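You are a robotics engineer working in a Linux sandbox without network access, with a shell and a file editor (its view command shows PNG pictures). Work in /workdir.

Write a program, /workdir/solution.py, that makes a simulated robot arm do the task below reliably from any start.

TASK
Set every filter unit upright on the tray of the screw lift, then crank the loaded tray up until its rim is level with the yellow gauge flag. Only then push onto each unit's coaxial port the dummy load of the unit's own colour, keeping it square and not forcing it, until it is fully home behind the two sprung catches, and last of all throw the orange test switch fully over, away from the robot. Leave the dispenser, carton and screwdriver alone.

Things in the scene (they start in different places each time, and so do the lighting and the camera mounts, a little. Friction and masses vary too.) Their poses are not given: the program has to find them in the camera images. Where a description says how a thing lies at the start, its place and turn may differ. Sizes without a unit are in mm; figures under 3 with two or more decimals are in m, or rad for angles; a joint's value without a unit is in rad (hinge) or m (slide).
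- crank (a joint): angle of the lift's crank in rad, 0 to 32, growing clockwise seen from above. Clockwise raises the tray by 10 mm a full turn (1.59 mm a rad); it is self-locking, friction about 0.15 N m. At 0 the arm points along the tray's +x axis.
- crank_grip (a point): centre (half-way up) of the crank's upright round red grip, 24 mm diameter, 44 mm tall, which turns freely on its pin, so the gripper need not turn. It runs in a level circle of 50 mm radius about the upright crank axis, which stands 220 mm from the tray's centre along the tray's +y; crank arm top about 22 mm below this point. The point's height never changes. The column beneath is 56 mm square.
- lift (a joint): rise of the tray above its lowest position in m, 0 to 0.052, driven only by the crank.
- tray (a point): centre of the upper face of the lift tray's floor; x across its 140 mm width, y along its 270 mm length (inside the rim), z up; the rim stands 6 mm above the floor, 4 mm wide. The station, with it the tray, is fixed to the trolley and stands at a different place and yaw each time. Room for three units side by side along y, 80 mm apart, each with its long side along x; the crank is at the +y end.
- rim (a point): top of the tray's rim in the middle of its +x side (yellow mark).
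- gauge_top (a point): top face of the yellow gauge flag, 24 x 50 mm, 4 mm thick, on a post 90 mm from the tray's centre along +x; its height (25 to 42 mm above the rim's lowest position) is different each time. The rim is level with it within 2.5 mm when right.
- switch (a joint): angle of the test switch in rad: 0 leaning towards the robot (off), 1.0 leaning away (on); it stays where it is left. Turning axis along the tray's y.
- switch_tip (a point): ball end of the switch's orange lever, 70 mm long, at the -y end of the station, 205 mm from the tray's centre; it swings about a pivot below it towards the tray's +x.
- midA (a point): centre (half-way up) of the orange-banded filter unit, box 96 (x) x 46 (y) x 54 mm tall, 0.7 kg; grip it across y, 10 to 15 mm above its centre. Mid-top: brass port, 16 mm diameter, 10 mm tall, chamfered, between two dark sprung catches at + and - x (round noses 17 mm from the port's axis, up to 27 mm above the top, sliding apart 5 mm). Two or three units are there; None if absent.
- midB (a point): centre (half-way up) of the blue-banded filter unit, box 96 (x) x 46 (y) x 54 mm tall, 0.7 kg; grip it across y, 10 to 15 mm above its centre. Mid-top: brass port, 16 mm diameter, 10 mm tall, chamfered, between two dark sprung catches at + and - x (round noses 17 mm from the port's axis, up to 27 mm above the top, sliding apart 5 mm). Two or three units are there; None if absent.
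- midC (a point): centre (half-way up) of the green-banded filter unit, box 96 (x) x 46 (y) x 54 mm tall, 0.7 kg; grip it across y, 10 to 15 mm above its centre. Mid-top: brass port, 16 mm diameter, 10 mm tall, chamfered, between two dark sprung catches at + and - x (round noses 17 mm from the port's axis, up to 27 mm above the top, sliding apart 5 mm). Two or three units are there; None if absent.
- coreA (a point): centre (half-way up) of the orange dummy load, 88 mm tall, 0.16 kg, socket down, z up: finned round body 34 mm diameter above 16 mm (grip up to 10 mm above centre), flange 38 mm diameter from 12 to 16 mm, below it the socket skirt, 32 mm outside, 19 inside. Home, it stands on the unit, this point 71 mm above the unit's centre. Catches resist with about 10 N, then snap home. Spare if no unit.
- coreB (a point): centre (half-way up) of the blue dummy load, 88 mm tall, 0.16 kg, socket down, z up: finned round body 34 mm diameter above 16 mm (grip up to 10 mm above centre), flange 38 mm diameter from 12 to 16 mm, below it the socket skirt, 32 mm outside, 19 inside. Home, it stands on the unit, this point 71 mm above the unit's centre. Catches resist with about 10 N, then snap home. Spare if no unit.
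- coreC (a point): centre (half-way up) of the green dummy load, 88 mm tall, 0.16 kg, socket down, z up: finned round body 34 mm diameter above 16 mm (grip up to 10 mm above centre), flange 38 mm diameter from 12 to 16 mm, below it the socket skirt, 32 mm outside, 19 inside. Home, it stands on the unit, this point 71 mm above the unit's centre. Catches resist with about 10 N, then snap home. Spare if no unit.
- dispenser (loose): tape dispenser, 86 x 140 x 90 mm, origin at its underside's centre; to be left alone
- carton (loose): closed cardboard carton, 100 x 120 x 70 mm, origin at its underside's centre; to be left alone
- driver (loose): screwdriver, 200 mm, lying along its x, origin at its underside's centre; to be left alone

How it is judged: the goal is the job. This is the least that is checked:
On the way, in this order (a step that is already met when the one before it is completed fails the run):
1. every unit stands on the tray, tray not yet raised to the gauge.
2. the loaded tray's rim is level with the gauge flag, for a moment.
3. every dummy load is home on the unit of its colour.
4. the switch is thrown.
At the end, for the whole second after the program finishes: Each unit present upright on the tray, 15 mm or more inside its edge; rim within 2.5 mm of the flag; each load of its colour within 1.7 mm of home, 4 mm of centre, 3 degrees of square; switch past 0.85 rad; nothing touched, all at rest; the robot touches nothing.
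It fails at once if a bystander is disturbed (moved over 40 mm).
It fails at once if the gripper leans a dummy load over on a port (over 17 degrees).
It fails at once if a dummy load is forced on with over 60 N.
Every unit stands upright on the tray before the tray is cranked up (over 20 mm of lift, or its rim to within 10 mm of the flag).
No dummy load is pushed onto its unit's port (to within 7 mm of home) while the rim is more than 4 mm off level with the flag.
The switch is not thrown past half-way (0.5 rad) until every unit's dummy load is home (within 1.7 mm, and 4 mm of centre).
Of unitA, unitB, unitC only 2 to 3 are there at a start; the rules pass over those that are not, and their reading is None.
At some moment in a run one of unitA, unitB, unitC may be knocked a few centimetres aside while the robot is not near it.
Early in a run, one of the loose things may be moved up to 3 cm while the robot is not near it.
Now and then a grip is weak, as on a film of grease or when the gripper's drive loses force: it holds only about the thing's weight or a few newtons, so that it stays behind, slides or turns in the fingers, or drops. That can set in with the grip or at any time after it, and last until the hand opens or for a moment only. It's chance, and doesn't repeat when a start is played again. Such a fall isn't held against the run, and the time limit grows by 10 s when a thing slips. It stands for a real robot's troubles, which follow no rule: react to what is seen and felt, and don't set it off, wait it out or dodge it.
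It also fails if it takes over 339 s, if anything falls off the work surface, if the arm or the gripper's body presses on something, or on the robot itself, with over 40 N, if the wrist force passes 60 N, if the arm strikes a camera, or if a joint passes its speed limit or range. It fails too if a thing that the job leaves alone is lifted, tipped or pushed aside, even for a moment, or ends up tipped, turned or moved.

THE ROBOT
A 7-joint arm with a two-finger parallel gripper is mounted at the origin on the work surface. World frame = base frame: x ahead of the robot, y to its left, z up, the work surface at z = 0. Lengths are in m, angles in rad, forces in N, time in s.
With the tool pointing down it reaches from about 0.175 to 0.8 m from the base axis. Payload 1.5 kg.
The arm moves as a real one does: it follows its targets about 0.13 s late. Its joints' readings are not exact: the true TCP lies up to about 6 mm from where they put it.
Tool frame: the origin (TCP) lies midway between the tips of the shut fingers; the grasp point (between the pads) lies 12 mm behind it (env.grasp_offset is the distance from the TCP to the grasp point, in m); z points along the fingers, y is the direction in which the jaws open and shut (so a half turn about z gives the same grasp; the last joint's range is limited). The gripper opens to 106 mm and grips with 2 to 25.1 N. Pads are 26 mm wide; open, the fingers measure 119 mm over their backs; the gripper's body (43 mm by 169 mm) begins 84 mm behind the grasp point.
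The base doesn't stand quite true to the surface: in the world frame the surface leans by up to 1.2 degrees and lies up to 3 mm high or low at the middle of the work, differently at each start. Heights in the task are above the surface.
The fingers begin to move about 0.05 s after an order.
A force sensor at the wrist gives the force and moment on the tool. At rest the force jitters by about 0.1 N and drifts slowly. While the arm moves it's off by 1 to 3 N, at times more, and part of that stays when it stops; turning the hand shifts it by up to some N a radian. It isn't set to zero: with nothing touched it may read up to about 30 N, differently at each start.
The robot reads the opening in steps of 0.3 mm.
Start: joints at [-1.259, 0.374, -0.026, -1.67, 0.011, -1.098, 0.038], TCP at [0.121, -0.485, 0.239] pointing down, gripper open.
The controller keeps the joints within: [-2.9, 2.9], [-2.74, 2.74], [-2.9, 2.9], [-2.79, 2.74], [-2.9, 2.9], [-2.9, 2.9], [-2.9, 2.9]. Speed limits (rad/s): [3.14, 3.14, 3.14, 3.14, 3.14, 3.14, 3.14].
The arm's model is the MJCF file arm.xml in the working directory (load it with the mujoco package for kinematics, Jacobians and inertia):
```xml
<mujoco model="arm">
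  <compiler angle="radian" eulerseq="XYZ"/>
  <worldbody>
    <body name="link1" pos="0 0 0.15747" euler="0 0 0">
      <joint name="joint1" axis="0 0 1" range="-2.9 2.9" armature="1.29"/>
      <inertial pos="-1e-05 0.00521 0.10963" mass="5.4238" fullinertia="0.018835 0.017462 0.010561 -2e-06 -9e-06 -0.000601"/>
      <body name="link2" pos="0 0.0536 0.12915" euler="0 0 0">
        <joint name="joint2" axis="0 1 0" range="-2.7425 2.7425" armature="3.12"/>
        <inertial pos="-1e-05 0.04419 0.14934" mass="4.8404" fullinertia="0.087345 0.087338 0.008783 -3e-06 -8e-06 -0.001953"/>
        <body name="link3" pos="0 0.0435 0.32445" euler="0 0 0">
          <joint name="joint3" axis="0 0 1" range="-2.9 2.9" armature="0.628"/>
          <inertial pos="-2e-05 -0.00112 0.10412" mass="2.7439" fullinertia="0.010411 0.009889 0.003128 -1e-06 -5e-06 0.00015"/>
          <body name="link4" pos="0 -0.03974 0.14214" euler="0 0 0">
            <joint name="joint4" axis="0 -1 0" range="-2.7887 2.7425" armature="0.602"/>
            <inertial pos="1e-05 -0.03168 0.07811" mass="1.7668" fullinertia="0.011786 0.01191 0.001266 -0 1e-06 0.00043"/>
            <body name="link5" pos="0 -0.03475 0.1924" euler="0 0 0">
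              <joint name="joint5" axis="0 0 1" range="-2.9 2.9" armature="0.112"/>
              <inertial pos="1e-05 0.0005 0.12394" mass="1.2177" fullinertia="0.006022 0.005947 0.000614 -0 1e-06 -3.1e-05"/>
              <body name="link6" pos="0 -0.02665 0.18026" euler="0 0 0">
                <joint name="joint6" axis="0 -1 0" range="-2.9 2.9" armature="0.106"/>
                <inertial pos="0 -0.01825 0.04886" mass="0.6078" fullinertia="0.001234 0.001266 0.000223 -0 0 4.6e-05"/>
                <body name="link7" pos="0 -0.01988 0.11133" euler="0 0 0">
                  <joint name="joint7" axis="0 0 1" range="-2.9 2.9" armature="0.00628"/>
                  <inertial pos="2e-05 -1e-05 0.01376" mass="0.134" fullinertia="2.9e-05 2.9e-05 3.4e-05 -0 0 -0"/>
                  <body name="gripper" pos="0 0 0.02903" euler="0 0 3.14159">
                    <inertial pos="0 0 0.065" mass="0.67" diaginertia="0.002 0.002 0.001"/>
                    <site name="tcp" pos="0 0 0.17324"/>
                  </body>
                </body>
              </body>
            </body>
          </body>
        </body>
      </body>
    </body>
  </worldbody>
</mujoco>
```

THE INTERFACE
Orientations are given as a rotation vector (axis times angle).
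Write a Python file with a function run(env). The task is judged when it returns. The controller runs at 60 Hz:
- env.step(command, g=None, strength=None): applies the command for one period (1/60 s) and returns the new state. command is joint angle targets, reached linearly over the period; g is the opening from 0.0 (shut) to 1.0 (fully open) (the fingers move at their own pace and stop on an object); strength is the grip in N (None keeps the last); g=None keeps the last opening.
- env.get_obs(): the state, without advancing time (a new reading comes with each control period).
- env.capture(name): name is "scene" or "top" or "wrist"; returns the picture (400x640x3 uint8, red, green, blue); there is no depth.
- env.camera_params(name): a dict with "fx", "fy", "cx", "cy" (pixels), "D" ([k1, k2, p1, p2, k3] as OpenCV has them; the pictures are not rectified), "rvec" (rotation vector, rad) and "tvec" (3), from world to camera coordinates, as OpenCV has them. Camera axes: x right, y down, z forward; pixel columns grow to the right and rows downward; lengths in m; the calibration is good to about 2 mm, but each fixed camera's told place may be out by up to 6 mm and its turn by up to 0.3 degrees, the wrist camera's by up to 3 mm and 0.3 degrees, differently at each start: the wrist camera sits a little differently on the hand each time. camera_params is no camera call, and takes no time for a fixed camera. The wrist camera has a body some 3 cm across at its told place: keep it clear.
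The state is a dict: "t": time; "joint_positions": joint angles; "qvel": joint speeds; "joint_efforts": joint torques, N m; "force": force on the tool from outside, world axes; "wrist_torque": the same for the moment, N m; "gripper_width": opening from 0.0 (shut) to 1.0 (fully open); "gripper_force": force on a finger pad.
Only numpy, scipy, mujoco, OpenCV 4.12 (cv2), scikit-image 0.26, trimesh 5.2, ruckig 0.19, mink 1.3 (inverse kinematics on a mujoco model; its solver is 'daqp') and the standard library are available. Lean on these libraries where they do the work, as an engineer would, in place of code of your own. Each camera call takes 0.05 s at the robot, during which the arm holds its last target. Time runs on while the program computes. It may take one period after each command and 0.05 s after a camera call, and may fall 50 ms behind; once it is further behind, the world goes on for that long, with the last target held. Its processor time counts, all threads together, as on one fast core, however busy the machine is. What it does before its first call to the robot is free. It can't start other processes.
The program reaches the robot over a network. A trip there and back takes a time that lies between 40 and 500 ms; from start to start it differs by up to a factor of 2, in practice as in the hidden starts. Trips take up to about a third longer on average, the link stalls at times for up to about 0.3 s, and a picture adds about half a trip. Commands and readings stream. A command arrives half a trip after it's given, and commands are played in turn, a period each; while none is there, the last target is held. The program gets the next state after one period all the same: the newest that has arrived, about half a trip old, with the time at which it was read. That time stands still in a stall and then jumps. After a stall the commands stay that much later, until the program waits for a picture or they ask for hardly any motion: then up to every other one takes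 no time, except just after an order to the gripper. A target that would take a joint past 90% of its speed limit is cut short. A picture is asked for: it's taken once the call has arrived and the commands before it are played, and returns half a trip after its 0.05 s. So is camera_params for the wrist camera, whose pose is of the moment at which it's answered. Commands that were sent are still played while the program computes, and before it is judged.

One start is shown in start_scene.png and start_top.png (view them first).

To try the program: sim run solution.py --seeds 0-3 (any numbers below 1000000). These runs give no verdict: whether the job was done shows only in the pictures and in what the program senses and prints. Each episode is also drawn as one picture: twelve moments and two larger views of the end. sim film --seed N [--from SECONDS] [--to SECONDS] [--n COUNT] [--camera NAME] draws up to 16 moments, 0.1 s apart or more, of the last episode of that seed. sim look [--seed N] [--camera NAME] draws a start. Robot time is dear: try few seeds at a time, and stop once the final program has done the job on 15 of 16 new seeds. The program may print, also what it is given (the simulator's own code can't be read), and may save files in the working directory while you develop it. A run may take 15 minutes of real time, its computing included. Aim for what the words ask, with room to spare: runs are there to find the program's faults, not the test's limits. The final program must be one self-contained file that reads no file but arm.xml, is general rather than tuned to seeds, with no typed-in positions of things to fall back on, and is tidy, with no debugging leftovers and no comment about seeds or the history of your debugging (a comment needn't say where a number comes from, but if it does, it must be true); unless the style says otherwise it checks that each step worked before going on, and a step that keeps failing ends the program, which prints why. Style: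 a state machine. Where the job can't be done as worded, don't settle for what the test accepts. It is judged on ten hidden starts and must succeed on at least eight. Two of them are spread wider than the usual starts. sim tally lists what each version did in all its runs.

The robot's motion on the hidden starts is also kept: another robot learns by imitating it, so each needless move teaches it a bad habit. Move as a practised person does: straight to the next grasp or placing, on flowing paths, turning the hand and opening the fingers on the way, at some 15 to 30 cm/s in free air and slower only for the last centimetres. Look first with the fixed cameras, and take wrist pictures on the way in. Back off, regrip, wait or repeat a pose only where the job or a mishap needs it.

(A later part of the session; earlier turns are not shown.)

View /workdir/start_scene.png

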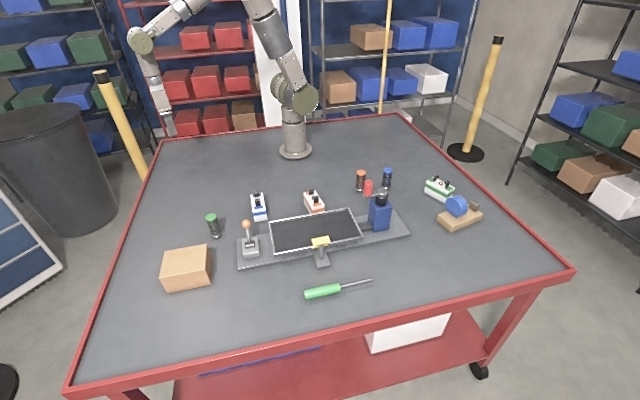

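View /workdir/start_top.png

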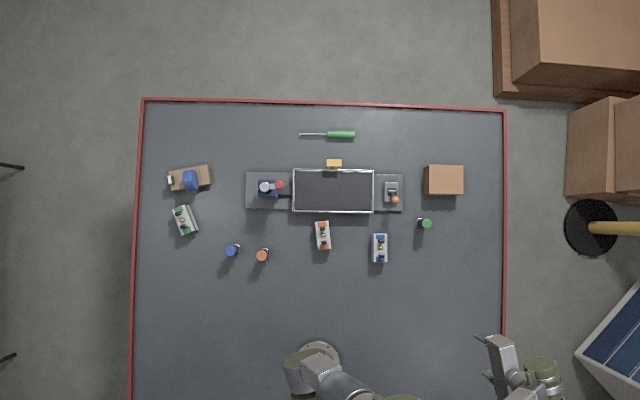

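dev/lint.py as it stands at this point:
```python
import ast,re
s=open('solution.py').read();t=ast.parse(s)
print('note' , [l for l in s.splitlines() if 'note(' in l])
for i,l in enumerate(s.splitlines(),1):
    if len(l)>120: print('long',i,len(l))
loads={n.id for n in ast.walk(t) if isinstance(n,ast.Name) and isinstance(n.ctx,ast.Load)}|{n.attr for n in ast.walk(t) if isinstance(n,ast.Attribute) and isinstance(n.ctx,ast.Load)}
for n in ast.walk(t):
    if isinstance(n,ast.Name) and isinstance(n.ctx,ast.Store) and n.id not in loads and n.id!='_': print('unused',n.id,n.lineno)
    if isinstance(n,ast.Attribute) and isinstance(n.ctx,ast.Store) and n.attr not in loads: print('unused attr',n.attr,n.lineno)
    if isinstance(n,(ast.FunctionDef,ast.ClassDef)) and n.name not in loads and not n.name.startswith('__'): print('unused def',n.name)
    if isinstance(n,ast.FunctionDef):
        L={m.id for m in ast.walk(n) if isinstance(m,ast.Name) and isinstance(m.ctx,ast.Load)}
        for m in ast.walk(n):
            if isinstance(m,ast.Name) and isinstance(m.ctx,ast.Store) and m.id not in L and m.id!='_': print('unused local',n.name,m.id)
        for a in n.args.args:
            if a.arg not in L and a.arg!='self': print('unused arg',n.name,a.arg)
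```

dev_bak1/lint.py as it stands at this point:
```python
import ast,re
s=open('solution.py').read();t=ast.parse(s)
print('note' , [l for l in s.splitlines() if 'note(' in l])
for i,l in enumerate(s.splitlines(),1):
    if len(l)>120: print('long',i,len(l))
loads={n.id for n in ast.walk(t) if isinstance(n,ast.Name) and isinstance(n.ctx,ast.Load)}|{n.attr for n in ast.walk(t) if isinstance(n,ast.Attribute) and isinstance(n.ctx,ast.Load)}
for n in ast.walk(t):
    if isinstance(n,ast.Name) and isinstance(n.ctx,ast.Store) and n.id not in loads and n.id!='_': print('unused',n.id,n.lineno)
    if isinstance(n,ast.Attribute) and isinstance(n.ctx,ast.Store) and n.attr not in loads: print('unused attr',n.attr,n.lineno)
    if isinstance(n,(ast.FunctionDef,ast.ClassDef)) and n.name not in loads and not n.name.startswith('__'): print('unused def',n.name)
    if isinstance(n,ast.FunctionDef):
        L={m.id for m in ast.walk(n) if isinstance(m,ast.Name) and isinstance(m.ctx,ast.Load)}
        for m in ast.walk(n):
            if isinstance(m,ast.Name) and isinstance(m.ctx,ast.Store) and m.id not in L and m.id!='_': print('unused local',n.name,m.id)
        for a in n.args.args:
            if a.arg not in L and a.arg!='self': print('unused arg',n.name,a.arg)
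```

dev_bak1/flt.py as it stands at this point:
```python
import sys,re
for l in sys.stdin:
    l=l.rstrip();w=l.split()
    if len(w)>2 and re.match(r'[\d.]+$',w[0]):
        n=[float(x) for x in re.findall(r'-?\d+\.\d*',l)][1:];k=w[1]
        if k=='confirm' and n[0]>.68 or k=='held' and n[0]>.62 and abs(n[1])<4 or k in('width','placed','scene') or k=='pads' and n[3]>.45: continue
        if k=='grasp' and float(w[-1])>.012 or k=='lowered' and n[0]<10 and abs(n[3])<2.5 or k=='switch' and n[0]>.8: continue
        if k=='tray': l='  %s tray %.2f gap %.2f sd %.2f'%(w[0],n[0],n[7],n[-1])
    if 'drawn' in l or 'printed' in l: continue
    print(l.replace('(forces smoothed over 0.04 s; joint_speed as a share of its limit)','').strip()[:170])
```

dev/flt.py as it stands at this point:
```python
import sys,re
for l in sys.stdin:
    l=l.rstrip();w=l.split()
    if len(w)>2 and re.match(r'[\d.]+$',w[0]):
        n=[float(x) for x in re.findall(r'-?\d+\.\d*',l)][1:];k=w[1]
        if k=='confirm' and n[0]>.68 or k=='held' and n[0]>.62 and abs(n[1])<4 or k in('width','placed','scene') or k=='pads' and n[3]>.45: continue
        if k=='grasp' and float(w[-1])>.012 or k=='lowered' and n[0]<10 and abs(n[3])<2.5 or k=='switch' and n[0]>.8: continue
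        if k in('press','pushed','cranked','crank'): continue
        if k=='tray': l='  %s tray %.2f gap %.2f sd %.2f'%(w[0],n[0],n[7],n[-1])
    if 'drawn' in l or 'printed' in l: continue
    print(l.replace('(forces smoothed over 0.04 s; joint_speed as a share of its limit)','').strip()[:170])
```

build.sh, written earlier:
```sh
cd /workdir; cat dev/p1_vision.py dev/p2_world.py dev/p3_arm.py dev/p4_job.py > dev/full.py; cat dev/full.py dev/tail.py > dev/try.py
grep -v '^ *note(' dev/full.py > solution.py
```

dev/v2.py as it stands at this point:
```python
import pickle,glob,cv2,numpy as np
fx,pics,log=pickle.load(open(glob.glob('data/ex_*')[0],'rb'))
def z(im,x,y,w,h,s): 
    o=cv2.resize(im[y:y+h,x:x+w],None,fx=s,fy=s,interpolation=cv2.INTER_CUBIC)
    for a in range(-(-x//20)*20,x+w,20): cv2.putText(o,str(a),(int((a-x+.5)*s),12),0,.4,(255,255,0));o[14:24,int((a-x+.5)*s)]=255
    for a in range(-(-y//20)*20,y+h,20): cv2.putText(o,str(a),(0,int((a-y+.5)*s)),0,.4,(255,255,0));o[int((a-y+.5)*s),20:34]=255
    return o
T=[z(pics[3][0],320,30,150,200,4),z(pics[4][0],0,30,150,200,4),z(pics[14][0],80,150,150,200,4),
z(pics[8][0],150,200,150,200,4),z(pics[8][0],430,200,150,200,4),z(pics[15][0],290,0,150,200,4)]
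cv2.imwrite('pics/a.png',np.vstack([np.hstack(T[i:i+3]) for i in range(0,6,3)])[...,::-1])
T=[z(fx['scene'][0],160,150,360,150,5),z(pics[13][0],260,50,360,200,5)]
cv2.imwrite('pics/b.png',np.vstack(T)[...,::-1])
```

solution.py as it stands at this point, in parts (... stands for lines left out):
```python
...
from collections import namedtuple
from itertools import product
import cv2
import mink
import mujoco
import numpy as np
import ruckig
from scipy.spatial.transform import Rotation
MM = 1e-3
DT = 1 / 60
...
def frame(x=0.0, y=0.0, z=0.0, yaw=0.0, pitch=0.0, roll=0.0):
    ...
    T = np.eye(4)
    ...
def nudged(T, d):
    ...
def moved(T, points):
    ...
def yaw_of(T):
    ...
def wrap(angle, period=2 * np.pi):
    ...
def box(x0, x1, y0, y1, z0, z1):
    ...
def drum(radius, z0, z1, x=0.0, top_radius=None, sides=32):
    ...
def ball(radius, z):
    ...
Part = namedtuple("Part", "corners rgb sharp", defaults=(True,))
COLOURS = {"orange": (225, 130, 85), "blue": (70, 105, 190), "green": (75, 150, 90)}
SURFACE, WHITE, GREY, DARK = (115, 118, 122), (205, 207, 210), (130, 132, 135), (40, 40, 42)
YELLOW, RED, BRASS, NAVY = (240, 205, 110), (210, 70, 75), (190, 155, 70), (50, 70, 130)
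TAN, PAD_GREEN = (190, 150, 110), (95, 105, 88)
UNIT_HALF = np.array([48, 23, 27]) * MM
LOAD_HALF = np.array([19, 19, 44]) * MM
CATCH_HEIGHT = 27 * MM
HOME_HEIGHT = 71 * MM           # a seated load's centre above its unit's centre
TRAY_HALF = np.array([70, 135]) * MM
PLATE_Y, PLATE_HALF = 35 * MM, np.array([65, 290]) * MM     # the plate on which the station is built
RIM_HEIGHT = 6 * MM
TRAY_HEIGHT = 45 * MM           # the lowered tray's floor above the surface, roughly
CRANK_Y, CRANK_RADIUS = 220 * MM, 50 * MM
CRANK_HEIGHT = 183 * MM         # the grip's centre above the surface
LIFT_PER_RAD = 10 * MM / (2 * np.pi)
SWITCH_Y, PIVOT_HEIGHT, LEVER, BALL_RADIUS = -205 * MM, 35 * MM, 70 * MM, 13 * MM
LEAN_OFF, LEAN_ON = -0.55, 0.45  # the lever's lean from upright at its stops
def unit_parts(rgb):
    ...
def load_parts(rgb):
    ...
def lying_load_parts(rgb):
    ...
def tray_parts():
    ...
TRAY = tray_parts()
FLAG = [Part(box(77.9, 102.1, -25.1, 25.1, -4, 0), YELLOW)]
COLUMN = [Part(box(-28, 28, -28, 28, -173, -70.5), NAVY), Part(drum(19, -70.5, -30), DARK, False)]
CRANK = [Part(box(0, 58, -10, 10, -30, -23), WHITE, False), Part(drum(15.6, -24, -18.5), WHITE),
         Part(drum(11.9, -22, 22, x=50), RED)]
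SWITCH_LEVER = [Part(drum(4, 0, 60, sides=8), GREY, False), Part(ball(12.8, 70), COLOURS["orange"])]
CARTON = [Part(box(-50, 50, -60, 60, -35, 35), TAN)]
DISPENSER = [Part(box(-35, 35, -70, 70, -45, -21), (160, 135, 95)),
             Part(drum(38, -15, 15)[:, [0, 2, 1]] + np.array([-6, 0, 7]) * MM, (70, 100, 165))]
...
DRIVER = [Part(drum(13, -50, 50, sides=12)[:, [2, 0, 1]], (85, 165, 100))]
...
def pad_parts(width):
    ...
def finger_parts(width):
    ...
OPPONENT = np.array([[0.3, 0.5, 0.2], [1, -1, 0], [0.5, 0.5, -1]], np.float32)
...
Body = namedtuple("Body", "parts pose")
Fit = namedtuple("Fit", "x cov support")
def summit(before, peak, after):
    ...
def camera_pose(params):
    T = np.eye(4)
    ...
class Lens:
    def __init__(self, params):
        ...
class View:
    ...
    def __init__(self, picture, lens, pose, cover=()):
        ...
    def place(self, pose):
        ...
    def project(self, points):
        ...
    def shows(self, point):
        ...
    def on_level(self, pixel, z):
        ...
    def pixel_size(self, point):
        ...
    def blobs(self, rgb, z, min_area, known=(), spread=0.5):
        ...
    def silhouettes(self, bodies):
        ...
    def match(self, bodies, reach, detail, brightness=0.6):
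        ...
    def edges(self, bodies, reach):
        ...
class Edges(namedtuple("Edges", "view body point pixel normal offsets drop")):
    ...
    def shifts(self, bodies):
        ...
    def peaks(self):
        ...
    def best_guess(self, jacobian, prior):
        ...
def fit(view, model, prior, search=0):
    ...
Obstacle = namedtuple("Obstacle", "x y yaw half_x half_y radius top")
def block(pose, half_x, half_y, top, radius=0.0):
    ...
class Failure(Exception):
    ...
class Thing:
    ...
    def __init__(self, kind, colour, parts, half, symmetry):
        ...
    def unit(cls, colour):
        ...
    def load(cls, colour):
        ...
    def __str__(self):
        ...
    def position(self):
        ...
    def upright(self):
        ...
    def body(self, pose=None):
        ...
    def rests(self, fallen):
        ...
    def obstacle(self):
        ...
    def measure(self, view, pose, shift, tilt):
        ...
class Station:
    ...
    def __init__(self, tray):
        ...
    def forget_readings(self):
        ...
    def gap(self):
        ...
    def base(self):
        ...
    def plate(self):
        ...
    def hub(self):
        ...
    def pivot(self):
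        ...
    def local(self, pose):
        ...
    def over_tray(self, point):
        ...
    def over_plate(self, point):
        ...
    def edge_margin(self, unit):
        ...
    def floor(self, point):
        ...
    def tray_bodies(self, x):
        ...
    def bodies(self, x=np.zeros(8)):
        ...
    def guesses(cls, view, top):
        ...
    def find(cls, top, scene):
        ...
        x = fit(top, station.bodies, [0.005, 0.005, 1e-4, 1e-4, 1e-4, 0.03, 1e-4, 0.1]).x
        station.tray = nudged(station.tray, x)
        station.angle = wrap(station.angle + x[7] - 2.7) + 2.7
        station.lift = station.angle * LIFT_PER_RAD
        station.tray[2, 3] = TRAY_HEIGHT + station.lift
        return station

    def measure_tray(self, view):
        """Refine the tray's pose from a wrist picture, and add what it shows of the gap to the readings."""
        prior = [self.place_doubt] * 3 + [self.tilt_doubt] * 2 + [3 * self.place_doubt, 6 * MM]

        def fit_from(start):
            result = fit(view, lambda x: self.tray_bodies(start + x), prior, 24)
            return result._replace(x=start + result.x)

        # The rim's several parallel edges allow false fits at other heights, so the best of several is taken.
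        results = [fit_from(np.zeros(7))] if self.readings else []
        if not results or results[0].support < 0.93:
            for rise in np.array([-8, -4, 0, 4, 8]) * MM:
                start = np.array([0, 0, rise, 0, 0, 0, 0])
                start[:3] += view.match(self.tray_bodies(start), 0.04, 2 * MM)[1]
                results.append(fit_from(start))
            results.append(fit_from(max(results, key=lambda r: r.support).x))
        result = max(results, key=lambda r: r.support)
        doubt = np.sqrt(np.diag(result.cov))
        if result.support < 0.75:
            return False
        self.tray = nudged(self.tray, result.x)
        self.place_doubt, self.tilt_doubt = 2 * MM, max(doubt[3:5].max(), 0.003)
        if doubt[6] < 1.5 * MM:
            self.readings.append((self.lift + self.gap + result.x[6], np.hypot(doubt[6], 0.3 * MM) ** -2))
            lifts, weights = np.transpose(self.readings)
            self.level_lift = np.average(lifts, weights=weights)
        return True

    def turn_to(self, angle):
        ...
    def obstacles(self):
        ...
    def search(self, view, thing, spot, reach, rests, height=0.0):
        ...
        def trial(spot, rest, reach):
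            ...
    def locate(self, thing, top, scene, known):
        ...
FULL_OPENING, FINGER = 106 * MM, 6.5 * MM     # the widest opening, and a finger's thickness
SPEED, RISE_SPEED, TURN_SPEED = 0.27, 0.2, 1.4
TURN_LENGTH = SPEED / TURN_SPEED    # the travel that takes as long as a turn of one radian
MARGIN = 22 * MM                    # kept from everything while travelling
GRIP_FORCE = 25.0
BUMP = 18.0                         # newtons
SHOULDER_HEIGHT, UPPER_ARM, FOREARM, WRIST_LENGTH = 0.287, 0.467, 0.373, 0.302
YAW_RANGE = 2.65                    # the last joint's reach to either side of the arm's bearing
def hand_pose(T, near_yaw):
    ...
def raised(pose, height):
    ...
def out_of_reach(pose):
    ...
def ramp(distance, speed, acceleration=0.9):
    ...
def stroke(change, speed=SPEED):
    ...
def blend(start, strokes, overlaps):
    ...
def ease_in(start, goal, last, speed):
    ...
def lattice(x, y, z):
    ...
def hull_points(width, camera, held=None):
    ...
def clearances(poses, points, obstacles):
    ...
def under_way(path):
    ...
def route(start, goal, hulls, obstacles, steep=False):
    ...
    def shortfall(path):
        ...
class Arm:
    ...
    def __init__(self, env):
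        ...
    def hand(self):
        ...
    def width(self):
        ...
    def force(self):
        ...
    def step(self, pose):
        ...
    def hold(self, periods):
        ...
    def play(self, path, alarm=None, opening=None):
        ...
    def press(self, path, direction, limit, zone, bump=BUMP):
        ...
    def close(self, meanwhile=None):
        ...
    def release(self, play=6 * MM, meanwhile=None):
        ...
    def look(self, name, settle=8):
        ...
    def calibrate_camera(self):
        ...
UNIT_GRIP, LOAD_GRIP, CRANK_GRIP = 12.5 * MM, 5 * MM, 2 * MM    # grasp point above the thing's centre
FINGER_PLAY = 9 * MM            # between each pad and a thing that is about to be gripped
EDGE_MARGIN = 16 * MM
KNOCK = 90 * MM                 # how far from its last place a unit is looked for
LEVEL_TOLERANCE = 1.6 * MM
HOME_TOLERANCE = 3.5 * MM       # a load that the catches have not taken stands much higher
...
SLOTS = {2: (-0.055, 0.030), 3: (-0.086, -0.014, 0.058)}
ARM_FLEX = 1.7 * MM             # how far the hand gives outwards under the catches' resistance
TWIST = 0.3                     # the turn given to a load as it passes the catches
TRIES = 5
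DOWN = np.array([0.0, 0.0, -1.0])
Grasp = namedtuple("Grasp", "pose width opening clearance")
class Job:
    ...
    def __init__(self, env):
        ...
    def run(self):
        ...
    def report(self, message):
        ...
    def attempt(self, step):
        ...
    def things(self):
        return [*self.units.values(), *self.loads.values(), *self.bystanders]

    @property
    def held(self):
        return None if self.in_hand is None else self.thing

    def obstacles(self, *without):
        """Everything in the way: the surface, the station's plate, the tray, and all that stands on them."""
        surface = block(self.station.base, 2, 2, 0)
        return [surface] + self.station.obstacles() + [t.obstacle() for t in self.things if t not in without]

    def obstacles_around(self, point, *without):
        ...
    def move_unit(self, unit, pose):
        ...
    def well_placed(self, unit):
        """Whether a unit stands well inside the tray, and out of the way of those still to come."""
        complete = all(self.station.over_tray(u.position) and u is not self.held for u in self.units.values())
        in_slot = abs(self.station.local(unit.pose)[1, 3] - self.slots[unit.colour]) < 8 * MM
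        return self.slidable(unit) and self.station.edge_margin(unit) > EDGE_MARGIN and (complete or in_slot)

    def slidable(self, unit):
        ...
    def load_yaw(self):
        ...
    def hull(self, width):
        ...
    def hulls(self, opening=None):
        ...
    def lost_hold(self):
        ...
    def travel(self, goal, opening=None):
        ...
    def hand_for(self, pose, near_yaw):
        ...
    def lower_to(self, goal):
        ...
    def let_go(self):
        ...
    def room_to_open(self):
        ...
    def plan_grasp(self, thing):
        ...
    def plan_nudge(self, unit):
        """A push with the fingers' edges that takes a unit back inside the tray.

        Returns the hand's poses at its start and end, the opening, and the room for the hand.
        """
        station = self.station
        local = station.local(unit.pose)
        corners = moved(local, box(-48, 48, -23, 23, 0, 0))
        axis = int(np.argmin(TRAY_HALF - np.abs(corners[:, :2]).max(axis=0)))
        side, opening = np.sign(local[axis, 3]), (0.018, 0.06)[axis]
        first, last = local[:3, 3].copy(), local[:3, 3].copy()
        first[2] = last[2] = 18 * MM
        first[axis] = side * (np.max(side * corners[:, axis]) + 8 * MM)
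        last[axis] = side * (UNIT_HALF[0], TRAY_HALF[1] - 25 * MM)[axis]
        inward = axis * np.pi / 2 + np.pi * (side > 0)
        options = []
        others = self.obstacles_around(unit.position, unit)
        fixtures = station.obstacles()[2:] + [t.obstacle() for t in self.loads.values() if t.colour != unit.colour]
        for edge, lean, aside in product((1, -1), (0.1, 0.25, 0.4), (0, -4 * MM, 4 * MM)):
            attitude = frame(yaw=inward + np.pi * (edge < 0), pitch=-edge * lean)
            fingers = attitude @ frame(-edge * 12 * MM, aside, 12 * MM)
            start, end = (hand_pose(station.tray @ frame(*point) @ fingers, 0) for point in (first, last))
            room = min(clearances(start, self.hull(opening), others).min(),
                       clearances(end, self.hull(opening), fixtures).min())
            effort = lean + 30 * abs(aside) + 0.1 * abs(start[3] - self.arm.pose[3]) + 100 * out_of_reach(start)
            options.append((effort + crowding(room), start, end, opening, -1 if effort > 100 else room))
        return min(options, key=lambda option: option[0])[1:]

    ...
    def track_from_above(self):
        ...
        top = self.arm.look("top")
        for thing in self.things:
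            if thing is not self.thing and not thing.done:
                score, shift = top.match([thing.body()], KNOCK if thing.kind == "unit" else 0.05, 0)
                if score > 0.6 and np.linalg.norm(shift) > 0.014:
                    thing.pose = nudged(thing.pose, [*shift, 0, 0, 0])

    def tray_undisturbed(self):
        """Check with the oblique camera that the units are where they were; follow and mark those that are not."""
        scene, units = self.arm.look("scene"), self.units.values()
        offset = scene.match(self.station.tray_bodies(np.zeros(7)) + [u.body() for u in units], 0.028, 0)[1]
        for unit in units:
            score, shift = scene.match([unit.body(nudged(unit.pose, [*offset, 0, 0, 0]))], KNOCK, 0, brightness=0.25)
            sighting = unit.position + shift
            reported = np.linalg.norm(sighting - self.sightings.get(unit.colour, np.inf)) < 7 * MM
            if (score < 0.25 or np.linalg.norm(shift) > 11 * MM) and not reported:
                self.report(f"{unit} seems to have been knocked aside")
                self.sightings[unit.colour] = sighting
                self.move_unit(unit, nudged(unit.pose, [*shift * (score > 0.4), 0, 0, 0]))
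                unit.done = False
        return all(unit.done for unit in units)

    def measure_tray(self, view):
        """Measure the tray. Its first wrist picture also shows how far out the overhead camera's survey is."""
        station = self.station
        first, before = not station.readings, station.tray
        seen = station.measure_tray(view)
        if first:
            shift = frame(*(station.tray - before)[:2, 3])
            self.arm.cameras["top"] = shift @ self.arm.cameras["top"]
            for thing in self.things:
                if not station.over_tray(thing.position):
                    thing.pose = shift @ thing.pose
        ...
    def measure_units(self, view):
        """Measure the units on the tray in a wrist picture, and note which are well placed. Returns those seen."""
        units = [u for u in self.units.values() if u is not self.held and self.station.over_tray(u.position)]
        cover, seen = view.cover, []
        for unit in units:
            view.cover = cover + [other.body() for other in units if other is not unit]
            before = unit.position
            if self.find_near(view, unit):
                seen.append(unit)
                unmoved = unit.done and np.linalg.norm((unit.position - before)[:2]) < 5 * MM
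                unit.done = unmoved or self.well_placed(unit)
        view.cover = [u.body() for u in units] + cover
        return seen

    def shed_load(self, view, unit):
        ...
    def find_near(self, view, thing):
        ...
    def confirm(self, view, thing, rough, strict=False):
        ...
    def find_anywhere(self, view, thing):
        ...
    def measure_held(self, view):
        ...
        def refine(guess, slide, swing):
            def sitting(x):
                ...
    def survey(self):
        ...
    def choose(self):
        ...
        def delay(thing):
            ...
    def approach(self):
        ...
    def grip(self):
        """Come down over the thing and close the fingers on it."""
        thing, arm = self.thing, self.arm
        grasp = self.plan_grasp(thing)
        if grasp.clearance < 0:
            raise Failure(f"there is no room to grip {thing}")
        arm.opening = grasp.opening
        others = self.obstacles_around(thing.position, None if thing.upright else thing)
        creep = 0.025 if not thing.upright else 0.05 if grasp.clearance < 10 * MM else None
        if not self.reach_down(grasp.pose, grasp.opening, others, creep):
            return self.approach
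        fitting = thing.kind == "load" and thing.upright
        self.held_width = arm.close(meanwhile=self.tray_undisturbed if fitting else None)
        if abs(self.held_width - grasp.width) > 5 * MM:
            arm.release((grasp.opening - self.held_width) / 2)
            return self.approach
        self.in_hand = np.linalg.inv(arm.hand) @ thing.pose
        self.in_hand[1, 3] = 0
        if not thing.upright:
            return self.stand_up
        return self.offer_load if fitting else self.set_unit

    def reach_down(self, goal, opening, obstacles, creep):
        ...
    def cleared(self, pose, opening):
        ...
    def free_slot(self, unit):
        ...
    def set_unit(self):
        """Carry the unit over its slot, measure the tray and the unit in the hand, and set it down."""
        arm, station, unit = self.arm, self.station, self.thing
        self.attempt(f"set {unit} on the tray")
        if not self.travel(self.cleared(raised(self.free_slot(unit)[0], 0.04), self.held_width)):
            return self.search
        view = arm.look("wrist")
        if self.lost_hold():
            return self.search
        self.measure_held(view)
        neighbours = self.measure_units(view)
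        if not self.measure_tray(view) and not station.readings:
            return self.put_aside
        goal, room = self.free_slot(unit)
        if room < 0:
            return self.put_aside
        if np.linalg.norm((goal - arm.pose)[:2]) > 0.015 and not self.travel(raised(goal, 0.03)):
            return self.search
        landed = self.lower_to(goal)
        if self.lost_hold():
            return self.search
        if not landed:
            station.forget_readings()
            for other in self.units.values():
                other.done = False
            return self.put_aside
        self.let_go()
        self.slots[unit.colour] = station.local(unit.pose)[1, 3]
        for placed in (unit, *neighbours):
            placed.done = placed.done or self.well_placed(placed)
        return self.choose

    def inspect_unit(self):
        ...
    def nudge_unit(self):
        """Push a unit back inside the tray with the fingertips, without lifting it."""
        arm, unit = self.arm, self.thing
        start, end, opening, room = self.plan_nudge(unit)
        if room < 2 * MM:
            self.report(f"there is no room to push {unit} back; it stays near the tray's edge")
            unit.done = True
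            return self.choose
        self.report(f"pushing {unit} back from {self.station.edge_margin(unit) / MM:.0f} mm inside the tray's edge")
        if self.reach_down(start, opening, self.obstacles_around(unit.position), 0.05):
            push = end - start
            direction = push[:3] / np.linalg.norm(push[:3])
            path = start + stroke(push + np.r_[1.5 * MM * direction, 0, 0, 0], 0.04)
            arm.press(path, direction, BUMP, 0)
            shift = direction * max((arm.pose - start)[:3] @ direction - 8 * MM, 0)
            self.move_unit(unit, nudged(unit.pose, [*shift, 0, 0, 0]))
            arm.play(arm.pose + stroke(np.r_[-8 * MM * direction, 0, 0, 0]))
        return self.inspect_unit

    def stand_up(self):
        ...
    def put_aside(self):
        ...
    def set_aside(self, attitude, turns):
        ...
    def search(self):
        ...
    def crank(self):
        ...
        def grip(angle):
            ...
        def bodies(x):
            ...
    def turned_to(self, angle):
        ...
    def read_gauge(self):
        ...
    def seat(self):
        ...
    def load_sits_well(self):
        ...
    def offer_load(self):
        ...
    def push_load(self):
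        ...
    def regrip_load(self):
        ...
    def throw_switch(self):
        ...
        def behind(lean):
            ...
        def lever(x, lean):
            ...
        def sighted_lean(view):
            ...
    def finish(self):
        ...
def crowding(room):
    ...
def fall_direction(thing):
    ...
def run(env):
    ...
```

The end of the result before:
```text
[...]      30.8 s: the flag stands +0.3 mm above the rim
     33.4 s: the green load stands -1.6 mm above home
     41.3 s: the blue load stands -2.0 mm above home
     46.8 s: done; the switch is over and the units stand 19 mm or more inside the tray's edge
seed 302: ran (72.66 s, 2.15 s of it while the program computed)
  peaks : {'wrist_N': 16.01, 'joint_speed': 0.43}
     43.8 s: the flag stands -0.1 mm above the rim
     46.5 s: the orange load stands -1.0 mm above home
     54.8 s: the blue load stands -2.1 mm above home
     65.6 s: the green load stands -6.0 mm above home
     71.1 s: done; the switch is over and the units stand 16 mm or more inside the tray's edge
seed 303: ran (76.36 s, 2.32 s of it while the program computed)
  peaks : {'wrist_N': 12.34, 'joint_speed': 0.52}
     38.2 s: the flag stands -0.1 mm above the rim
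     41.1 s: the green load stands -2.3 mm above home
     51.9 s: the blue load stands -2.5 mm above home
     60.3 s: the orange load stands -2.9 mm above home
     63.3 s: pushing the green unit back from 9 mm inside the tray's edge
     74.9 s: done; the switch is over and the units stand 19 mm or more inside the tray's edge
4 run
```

```bash
cd /workdir && sim film --seed 302 --from 61 --to 72.6 --n 4 --camera scene | tail -1;  sim film --seed 302 --from 62.4 --to 66.9 --n 6 --camera wrist | tail -1; python -c "
import cv2,glob,os
for f in sorted(glob.glob('pics/part_*_302.png')): print(f,cv2.imread(f).shape)"; sim run solution.py --seeds 304-309 | grep -v -E "drawn|printed" | sed 's/(forces smoothed.*limit)//'
```

```text
picture: /workdir/pics/part_5_302.png
picture: /workdir/pics/part_6_302.png
pics/part_5_302.png (900, 1200, 3)
pics/part_6_302.png (600, 1200, 3)
seed 304: ran (51.84 s, 1.61 s of it while the program computed)
  peaks : {'wrist_N': 12.37, 'joint_speed': 0.43}
     33.6 s: the flag stands -0.1 mm above the rim
     36.3 s: the green load stands -2.8 mm above home
     44.8 s: the blue load stands -2.3 mm above home
     50.3 s: done; the switch is over and the units stand 21 mm or more inside the tray's edge
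seed 305: ran (78.29 s, 2.84 s of it while the program computed)
  peaks : {'wrist_N': 14.28, 'joint_speed': 0.34}
     50.5 s: the flag stands +0.2 mm above the rim
     53.3 s: the green load stands -2.5 mm above home
     62.8 s: the orange load stands -1.9 mm above home
     71.1 s: the blue load stands -0.6 mm above home
     76.8 s: done; the switch is over and the units stand 21 mm or more inside the tray's edge
seed 306: ran (55.82 s, 1.37 s of it while the program computed)
  peaks : {'wrist_N': 13.39, 'joint_speed': 0.5}
     34.8 s: the flag stands +0.2 mm above the rim
     37.5 s: the green load stands -1.7 mm above home
     48.4 s: the orange load stands -3.1 mm above home
     54.2 s: done; the switch is over and the units stand 20 mm or more inside the tray's edge
seed 307: ran (74.35 s, 2.01 s of it while the program computed)
  peaks : {'wrist_N': 12.48, 'joint_speed': 0.29}
     46.5 s: the flag stands +0.1 mm above the rim
     49.1 s: the orange load stands -0.7 mm above home
     57.3 s: the blue load stands -1.2 mm above home
     67.3 s: the green load stands -1.4 mm above home
     72.8 s: done; the switch is over and the units stand 21 mm or more inside the tray's edge
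seed 308: ran (69.2 s, 1.95 s of it while the program computed)
  peaks : {'wrist_N': 11.88, 'joint_speed': 0.47}
     38.0 s: the flag stands +0.2 mm above the rim
     40.7 s: the blue load stands -4.3 mm above home
     51.0 s: the green load stands -1.3 mm above home
     52.9 s: the blue unit seems to have been knocked aside
     55.0 s: pushing the blue unit back from 1 mm inside the tray's edge
     67.6 s: done; the switch is over and the units stand 20 mm or more inside the tray's edge
seed 309: ran (75.39 s, 2.12 s of it while the program computed)
  peaks : {'wrist_N': 12.43, 'joint_speed': 0.54}
     41.9 s: the flag stands +0.2 mm above the rim
     44.5 s: the orange load stands -1.5 mm above home
     44.7 s: pushing the orange unit back from 0 mm inside the tray's edge
     59.2 s: the blue load stands -1.9 mm above home
     68.3 s: the green load stands -3.3 mm above home
     73.9 s: done; the switch is over and the units stand 20 mm or more inside the tray's edge
6 run
```

```bash
cd /workdir && python -c "
import cv2,glob,numpy as np
a=cv2.imread('pics/part_5_302.png');b=cv2.imread('pics/part_6_302.png')
cv2.imwrite('pics/a.png',np.vstack([a,b]))"; sim run solution.py --seeds 310-315 | grep -v -E "drawn|printed" | sed 's/(forces smoothed.*limit)//'
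```

View /workdir/pics/a.png

```text
seed 310: ran (69.45 s, 1.9 s of it while the program computed)
  peaks : {'wrist_N': 11.7, 'joint_speed': 0.42}
     43.4 s: the flag stands +0.0 mm above the rim
     46.0 s: the blue load stands -1.7 mm above home
     54.3 s: the green load stands -2.4 mm above home
     62.4 s: the orange load stands -1.7 mm above home
     67.9 s: done; the switch is over and the units stand 21 mm or more inside the tray's edge
seed 311: ran (86.34 s, 2.11 s of it while the program computed)
  peaks : {'wrist_N': 13.51, 'joint_speed': 0.55}
     41.6 s: the blue unit seems to have been knocked aside
     44.9 s: the flag stands +0.1 mm above the rim
     47.8 s: the green load stands -1.9 mm above home
     49.8 s: pushing the blue unit back from -1 mm inside the tray's edge
     56.8 s: pushing the blue unit back from 1 mm inside the tray's edge
     70.0 s: the orange load stands -1.5 mm above home
     79.2 s: the blue load stands -1.0 mm above home
     84.8 s: done; the switch is over and the units stand 20 mm or more inside the tray's edge
seed 312: stopped at 23.25 s: the force at the wrist passed 60 N (23.25 s, 1.76 s of it while the program computed)
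  peaks : {'wrist_N': 61.36, 'joint_speed': 0.24}
     23.2 s: putting the green unit aside
seed 313: ran (52.87 s, 1.58 s of it while the program computed)
  peaks : {'wrist_N': 15.29, 'joint_speed': 0.48}
     34.3 s: the flag stands +0.1 mm above the rim
     37.1 s: the green load stands -2.8 mm above home
     45.5 s: the orange load stands -2.7 mm above home
     51.4 s: done; the switch is over and the units stand 21 mm or more inside the tray's edge
seed 314: ran (78.83 s, 2.24 s of it while the program computed)
  peaks : {'wrist_N': 11.81, 'joint_speed': 0.45}
     32.3 s: the flag stands +0.2 mm above the rim
     35.1 s: the orange load stands -2.7 mm above home
     38.3 s: the blue unit seems to have been knocked aside
     43.4 s: the blue load stands -2.9 mm above home
     43.6 s: pushing the blue unit back from 3 mm inside the tray's edge
     51.4 s: pushing the blue unit back from 14 mm inside the tray's edge
     58.4 s: pushing the blue unit back from 14 mm inside the tray's edge
     64.8 s: pushing the blue unit back from 15 mm inside the tray's edge
     77.3 s: done; the switch is over and the units stand 17 mm or more inside the tray's edge
seed 315: ran (48.06 s, 1.54 s of it while the program computed)
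  peaks : {'wrist_N': 12.12, 'joint_speed': 0.54}
     29.6 s: the flag stands +0.3 mm above the rim
     32.2 s: the orange load stands -0.4 mm above home
     41.1 s: the green load stands -1.2 mm above home
     46.5 s: done; the switch is over and the units stand 17 mm or more inside the tray's edge
6 run
```

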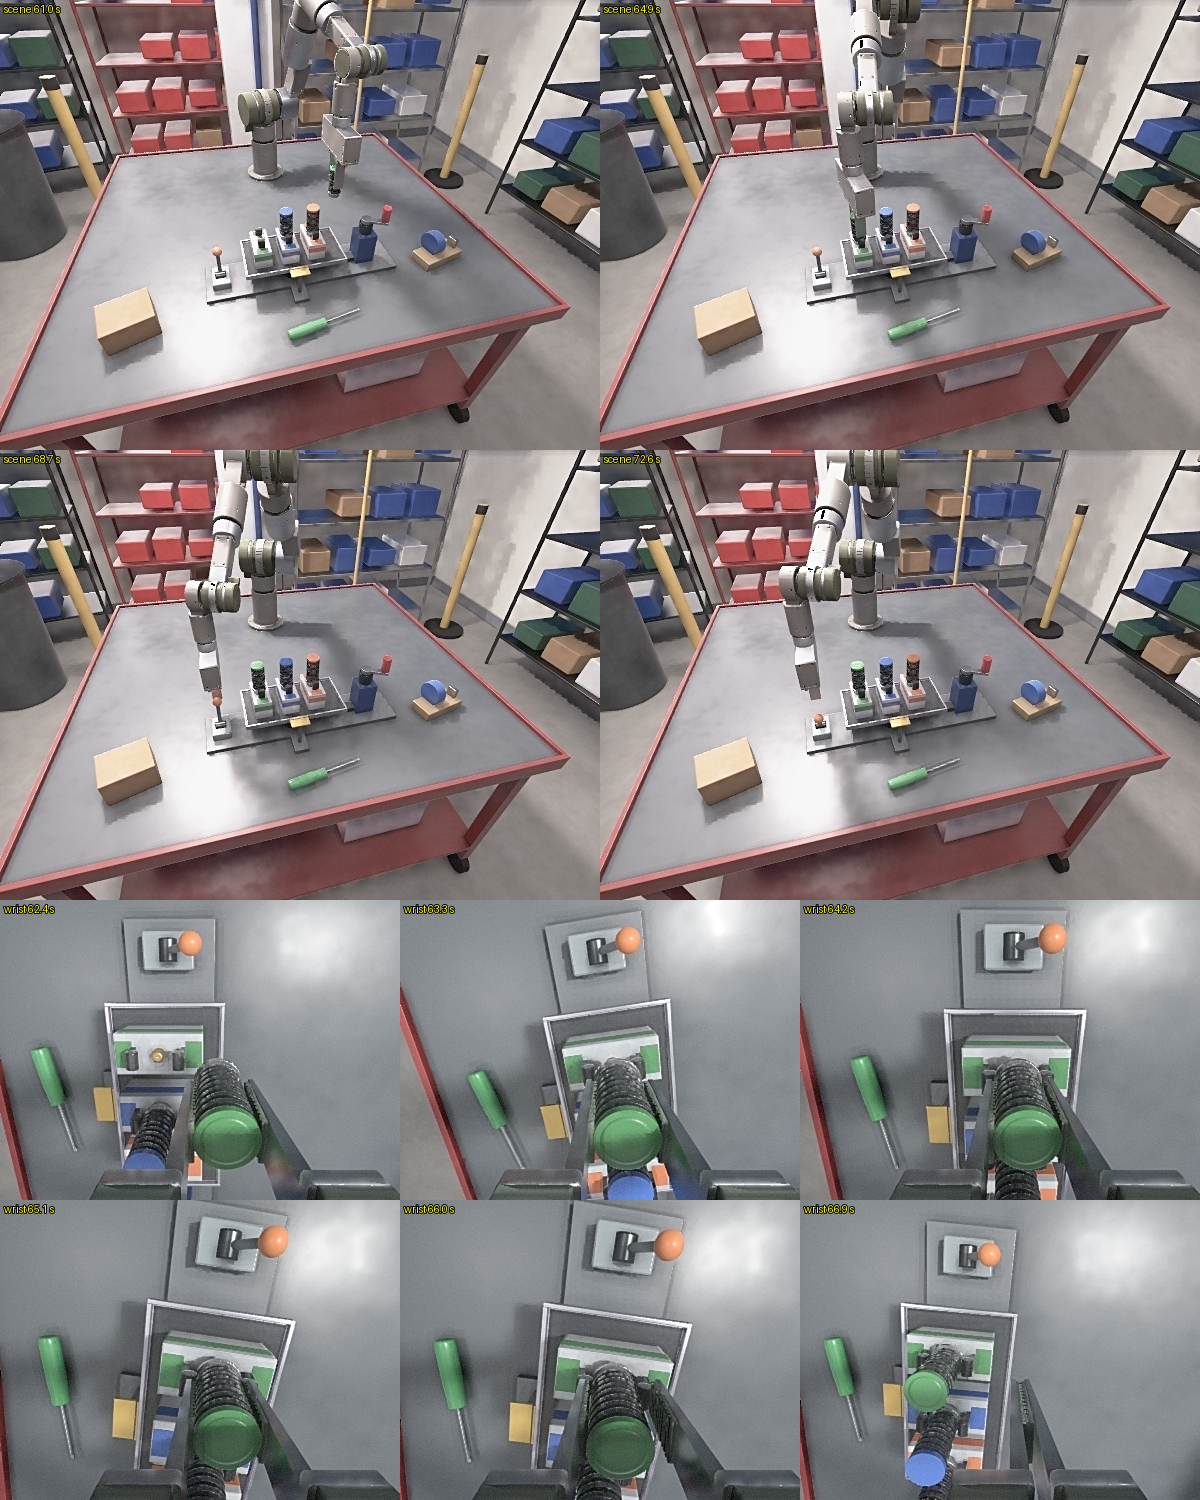

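```bash
cd /workdir && sim film --seed 312 --from 20.5 --to 23.25 --n 9 --camera wrist | tail -1; sim film --seed 314 --from 43 --to 73 --n 16 --camera wrist | tail -1
```

```text
picture: /workdir/pics/part_7_312.png
picture: /workdir/pics/part_8_314.png
```

View /workdir/pics/part_7_312.png

View /workdir/pics/part_8_314.png

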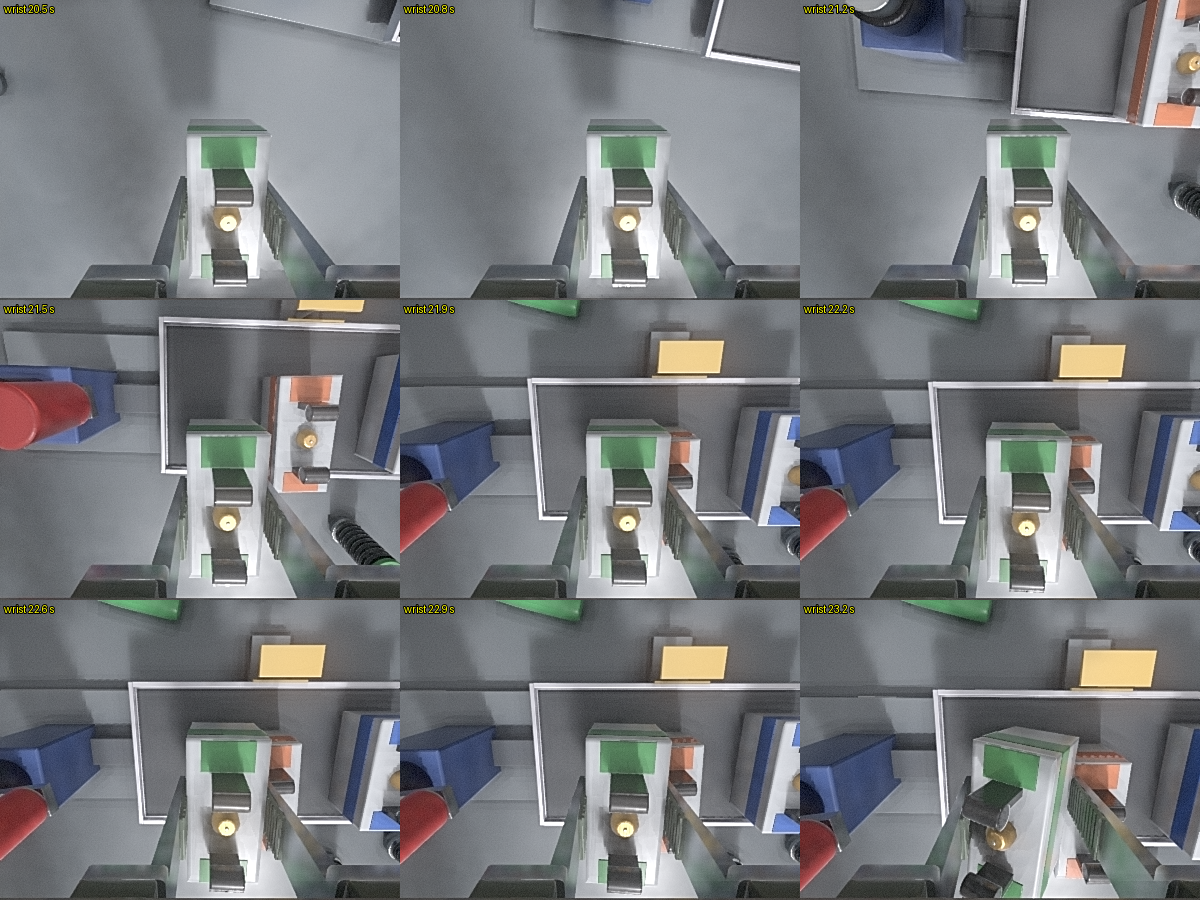

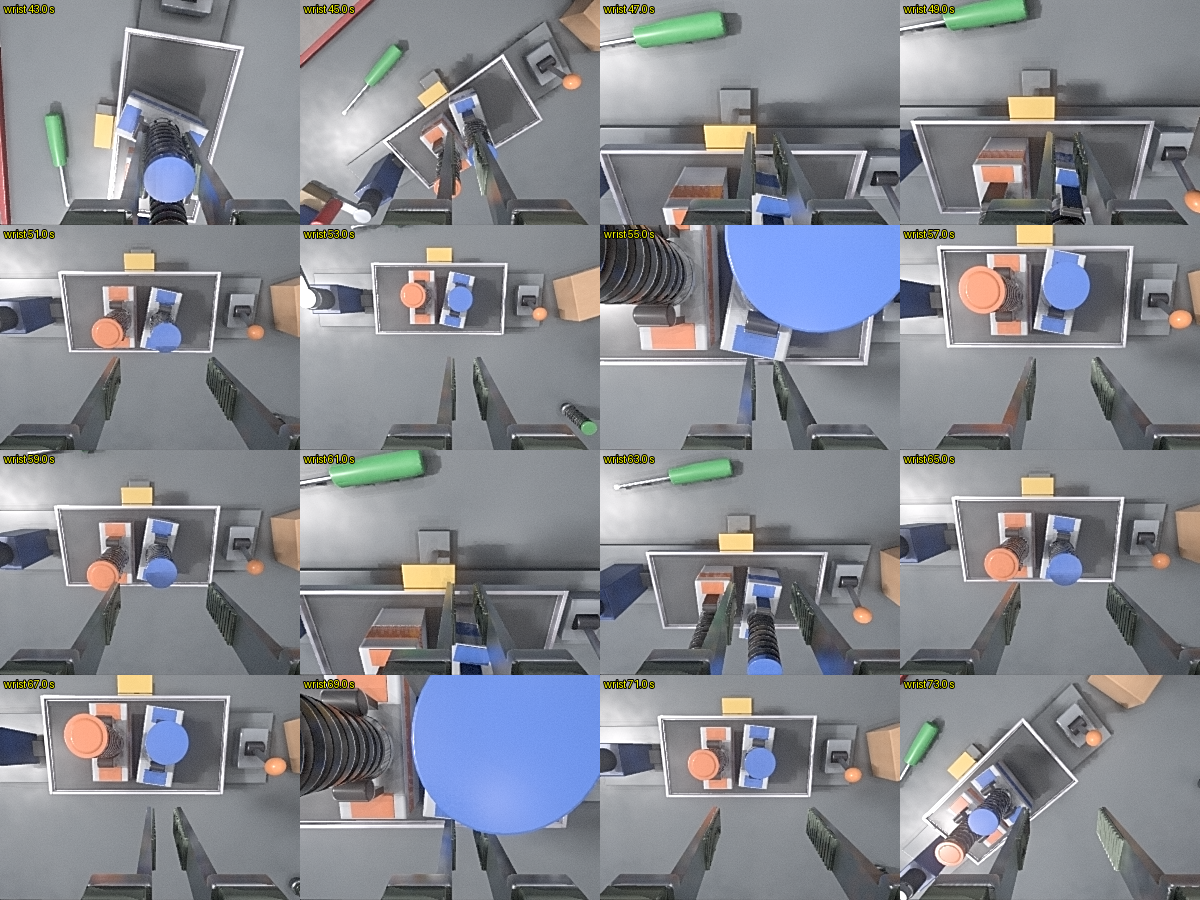

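```bash
cd /workdir && cp solution.py dev/solution_300s.py && cat > dev/e27.py <<'EOF'
exec(open('dev/ed.py').read())
rep('p4_job.py','    def tray_undisturbed(self):','    def measure_tray(self','''    def tray_undisturbed(self):
        """Check with the oblique camera that no unit on the tray has strayed; follow and mark any that has."""
        units, undisturbed = self.on_tray, True
        if not units:
            return True
        scene = self.arm.look("scene")
        offset = scene.match(self.station.tray_bodies(np.zeros(7)) + [u.body() for u in units], 0.028, 0)[1]
        for unit in units:
            score, shift = scene.match([unit.body(nudged(unit.pose, [*offset, 0, 0, 0]))], KNOCK, 0, brightness=0.25)
            note('scene', unit, score, shift * 1e3, offset * 1e3)
            sighting = unit.position + shift
            reported = np.linalg.norm(sighting - self.sightings.get(unit.colour, np.inf)) < 7 * MM
            if (score < 0.25 or np.linalg.norm(shift) > 11 * MM) and not reported:
                note('strayed', unit, score, shift * 1e3)
                self.report(f"{unit} seems to have been knocked aside")
                self.sightings[unit.colour] = sighting
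                self.move_unit(unit, nudged(unit.pose, [*shift * (score > 0.33), 0, 0, 0]))
                unit.done = undisturbed = False
        return undisturbed

''')
sub('p4_job.py',
("""    def obstacles(self, *without):""","""    @property
    def on_tray(self):
        return [u for u in self.units.values() if u is not self.held and self.station.over_tray(u.position)]

    def obstacles(self, *without):"""),
("complete = all(self.station.over_tray(u.position) and u is not self.held for u in self.units.values())","complete = len(self.on_tray) == len(self.units)"),
("""        units = [u for u in self.units.values() if u is not self.held and self.station.over_tray(u.position)]
        cover, seen = view.cover, []
""","""        units, cover, seen = self.on_tray, view.cover, []
"""),
("""        fitting = thing.kind == "load" and thing.upright
        self.held_width = arm.close(meanwhile=self.tray_undisturbed if fitting else None)
""","""        self.held_width = arm.close(meanwhile=None if thing in self.on_tray else self.tray_undisturbed)
"""),
("return self.offer_load if fitting else","return self.offer_load if thing.kind == \"load\" else"),
("""        if not self.travel(self.cleared(raised(self.free_slot(unit)[0], 0.04), self.held_width)):
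""","""        # Another unit may have been knocked into the slot, so this one stops above the height of its catches.
        height = 0.09 if self.on_tray else 0.04
        if not self.travel(self.cleared(raised(self.free_slot(unit)[0], height), self.held_width)):
"""),
("""        neighbours = self.measure_units(view)
""","""        neighbours = self.measure_units(view)
        hidden = [other for other in self.on_tray if other not in neighbours]
        if hidden and not self.tray_undisturbed():
            return self.set_unit
"""),
("        if room < 0:\n            return self.put_aside","        if room < 0 or not all(other.done for other in hidden):\n            return self.put_aside"),
("        if np.linalg.norm((goal - arm.pose)[:2]) > 0.015 and not self.travel(raised(goal, 0.03)):","        if np.linalg.norm((goal - arm.pose)[:2]) > 0.008 and not self.travel(raised(goal, 0.03)):"),
("""        last[axis] = side * (UNIT_HALF[0], TRAY_HALF[1] - 25 * MM)[axis]
""","""        skew = 0.7 * UNIT_HALF[1] * abs(local[1, 0])        # the push takes out some of it
        last[axis] = side * (UNIT_HALF[0] + skew, TRAY_HALF[1] - 25 * MM)[axis]
"""),
("""        if room < 2 * MM:
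            self.report(f"there is no room to push {unit} back; it stays near the tray's edge")
""","""        margin = self.station.edge_margin(unit) / MM
        if room < 2 * MM or self.attempt(f"push {unit} back") == 3:
            self.report(f"could not push {unit} further than {margin:.0f} mm inside the tray's edge")
"""),
("back from {self.station.edge_margin(unit) / MM:.0f} mm","back from {margin:.0f} mm"))
EOF
python dev/e27.py; sed -i 's/self.attempt(f"push {unit} back") == 3/self.attempt(f"push {unit} back") >= 3/' dev/p4_job.py; sh dev/build.sh; python dev/lint.py; sim run dev/try.py --seeds 312,314 | python dev/flt.py
```

```text
note []
unused attr target_position 664
unused attr max_velocity 665
unused attr max_acceleration 665
unused attr max_jerk 665
seed 312: ran (77.95 s, 2.81 s of it while the program computed)
peaks : {'wrist_N': 14.79, 'joint_speed': 0.45}
7.4 tray 1.00 gap 23.71 sd 0.46
14.4 tray 1.00 gap 23.72 sd 0.76
22.6 strayed the orange unit 0.404 [-12.72  35.14   0.  ]
22.6 s: the orange unit seems to have been knocked aside
25.7 held 0.596 [ -0.84  -0.18 -11.46   2.25  -4.02   0.65]
25.7 tray 0.96 gap 23.95 sd 0.59
32.4 tray 0.96 gap 23.22 sd 0.45
49.0 held 0.341 [  -0.84   -0.42   -5.06 1685.41    0.35    6.36]
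49.0 confirm the blue unit 0.000 [0. 0. 0.] [  0.77 -87.99  26.73   2.48   0.36   2.9 ]
49.0 tray 1.00 gap 0.30 sd 0.44
49.0 s: the flag stands +0.1 mm above the rim
52.0 held 0.344 [  -1.18   -0.38   -4.92 1685.43   -0.68   14.83]
52.0 s: the green load stands -3.4 mm above home
60.1 held 0.611 [  -0.99   -0.     -6.32 1686.52   -0.24   12.96]
60.1 confirm the green unit 0.676 [-1.04 -0.9  -0.78] [ 2.19 72.7  25.78 -0.5   0.11  0.47]
62.7 held 0.595 [  -1.63   -0.15   -6.77 1686.65    3.92   23.06]
62.7 s: the orange load stands -1.9 mm above home
68.1 held 0.532 [  -1.16   -0.19   -5.14 1163.33    7.2    11.65]
68.1 confirm the green unit 0.581 [-0.56  0.    0.01] [ 1.64 72.64 25.79  2.    0.13  0.47]
70.9 s: the blue load stands -2.0 mm above home
76.3 lever 1.000 0.461
76.3 s: done; the switch is over and the units stand 20 mm or more inside the tray's edge
log 08446385
seed 314: ran (58.29 s, 1.77 s of it while the program computed)
peaks : {'wrist_N': 11.32, 'joint_speed': 0.45}
0.0 pads [0.56 1.77 1.39] 0.413
7.9 tray 0.98 gap 26.24 sd 0.45
16.3 tray 0.98 gap 27.02 sd 0.69
32.6 tray 0.99 gap 0.42 sd 0.39
32.6 s: the flag stands +0.2 mm above the rim
35.4 s: the orange load stands -1.7 mm above home
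38.6 strayed the blue unit 0.563 [14.11 15.7  -0.  ]
38.6 s: the blue unit seems to have been knocked aside
40.8 confirm the orange unit 0.671 [-0.36 -1.24 -0.69] [ 2.29 28.89 27.03 22.3  -0.23 -0.23]
43.7 s: the blue load stands -2.9 mm above home
43.9 nudge [ 0.72 -0.09  0.1   0.02  0.08 -0.  ] [ 0.7  -0.09  0.1   0.02  0.08 -0.  ] 9.108
43.9 s: pushing the blue unit back from 3 mm inside the tray's edge
51.3 shed the blue unit 0.286 0.830
56.7 lever 1.000 0.458
56.7 s: done; the switch is over and the units stand 18 mm or more inside the tray's edge
log 08561208
2 run
```

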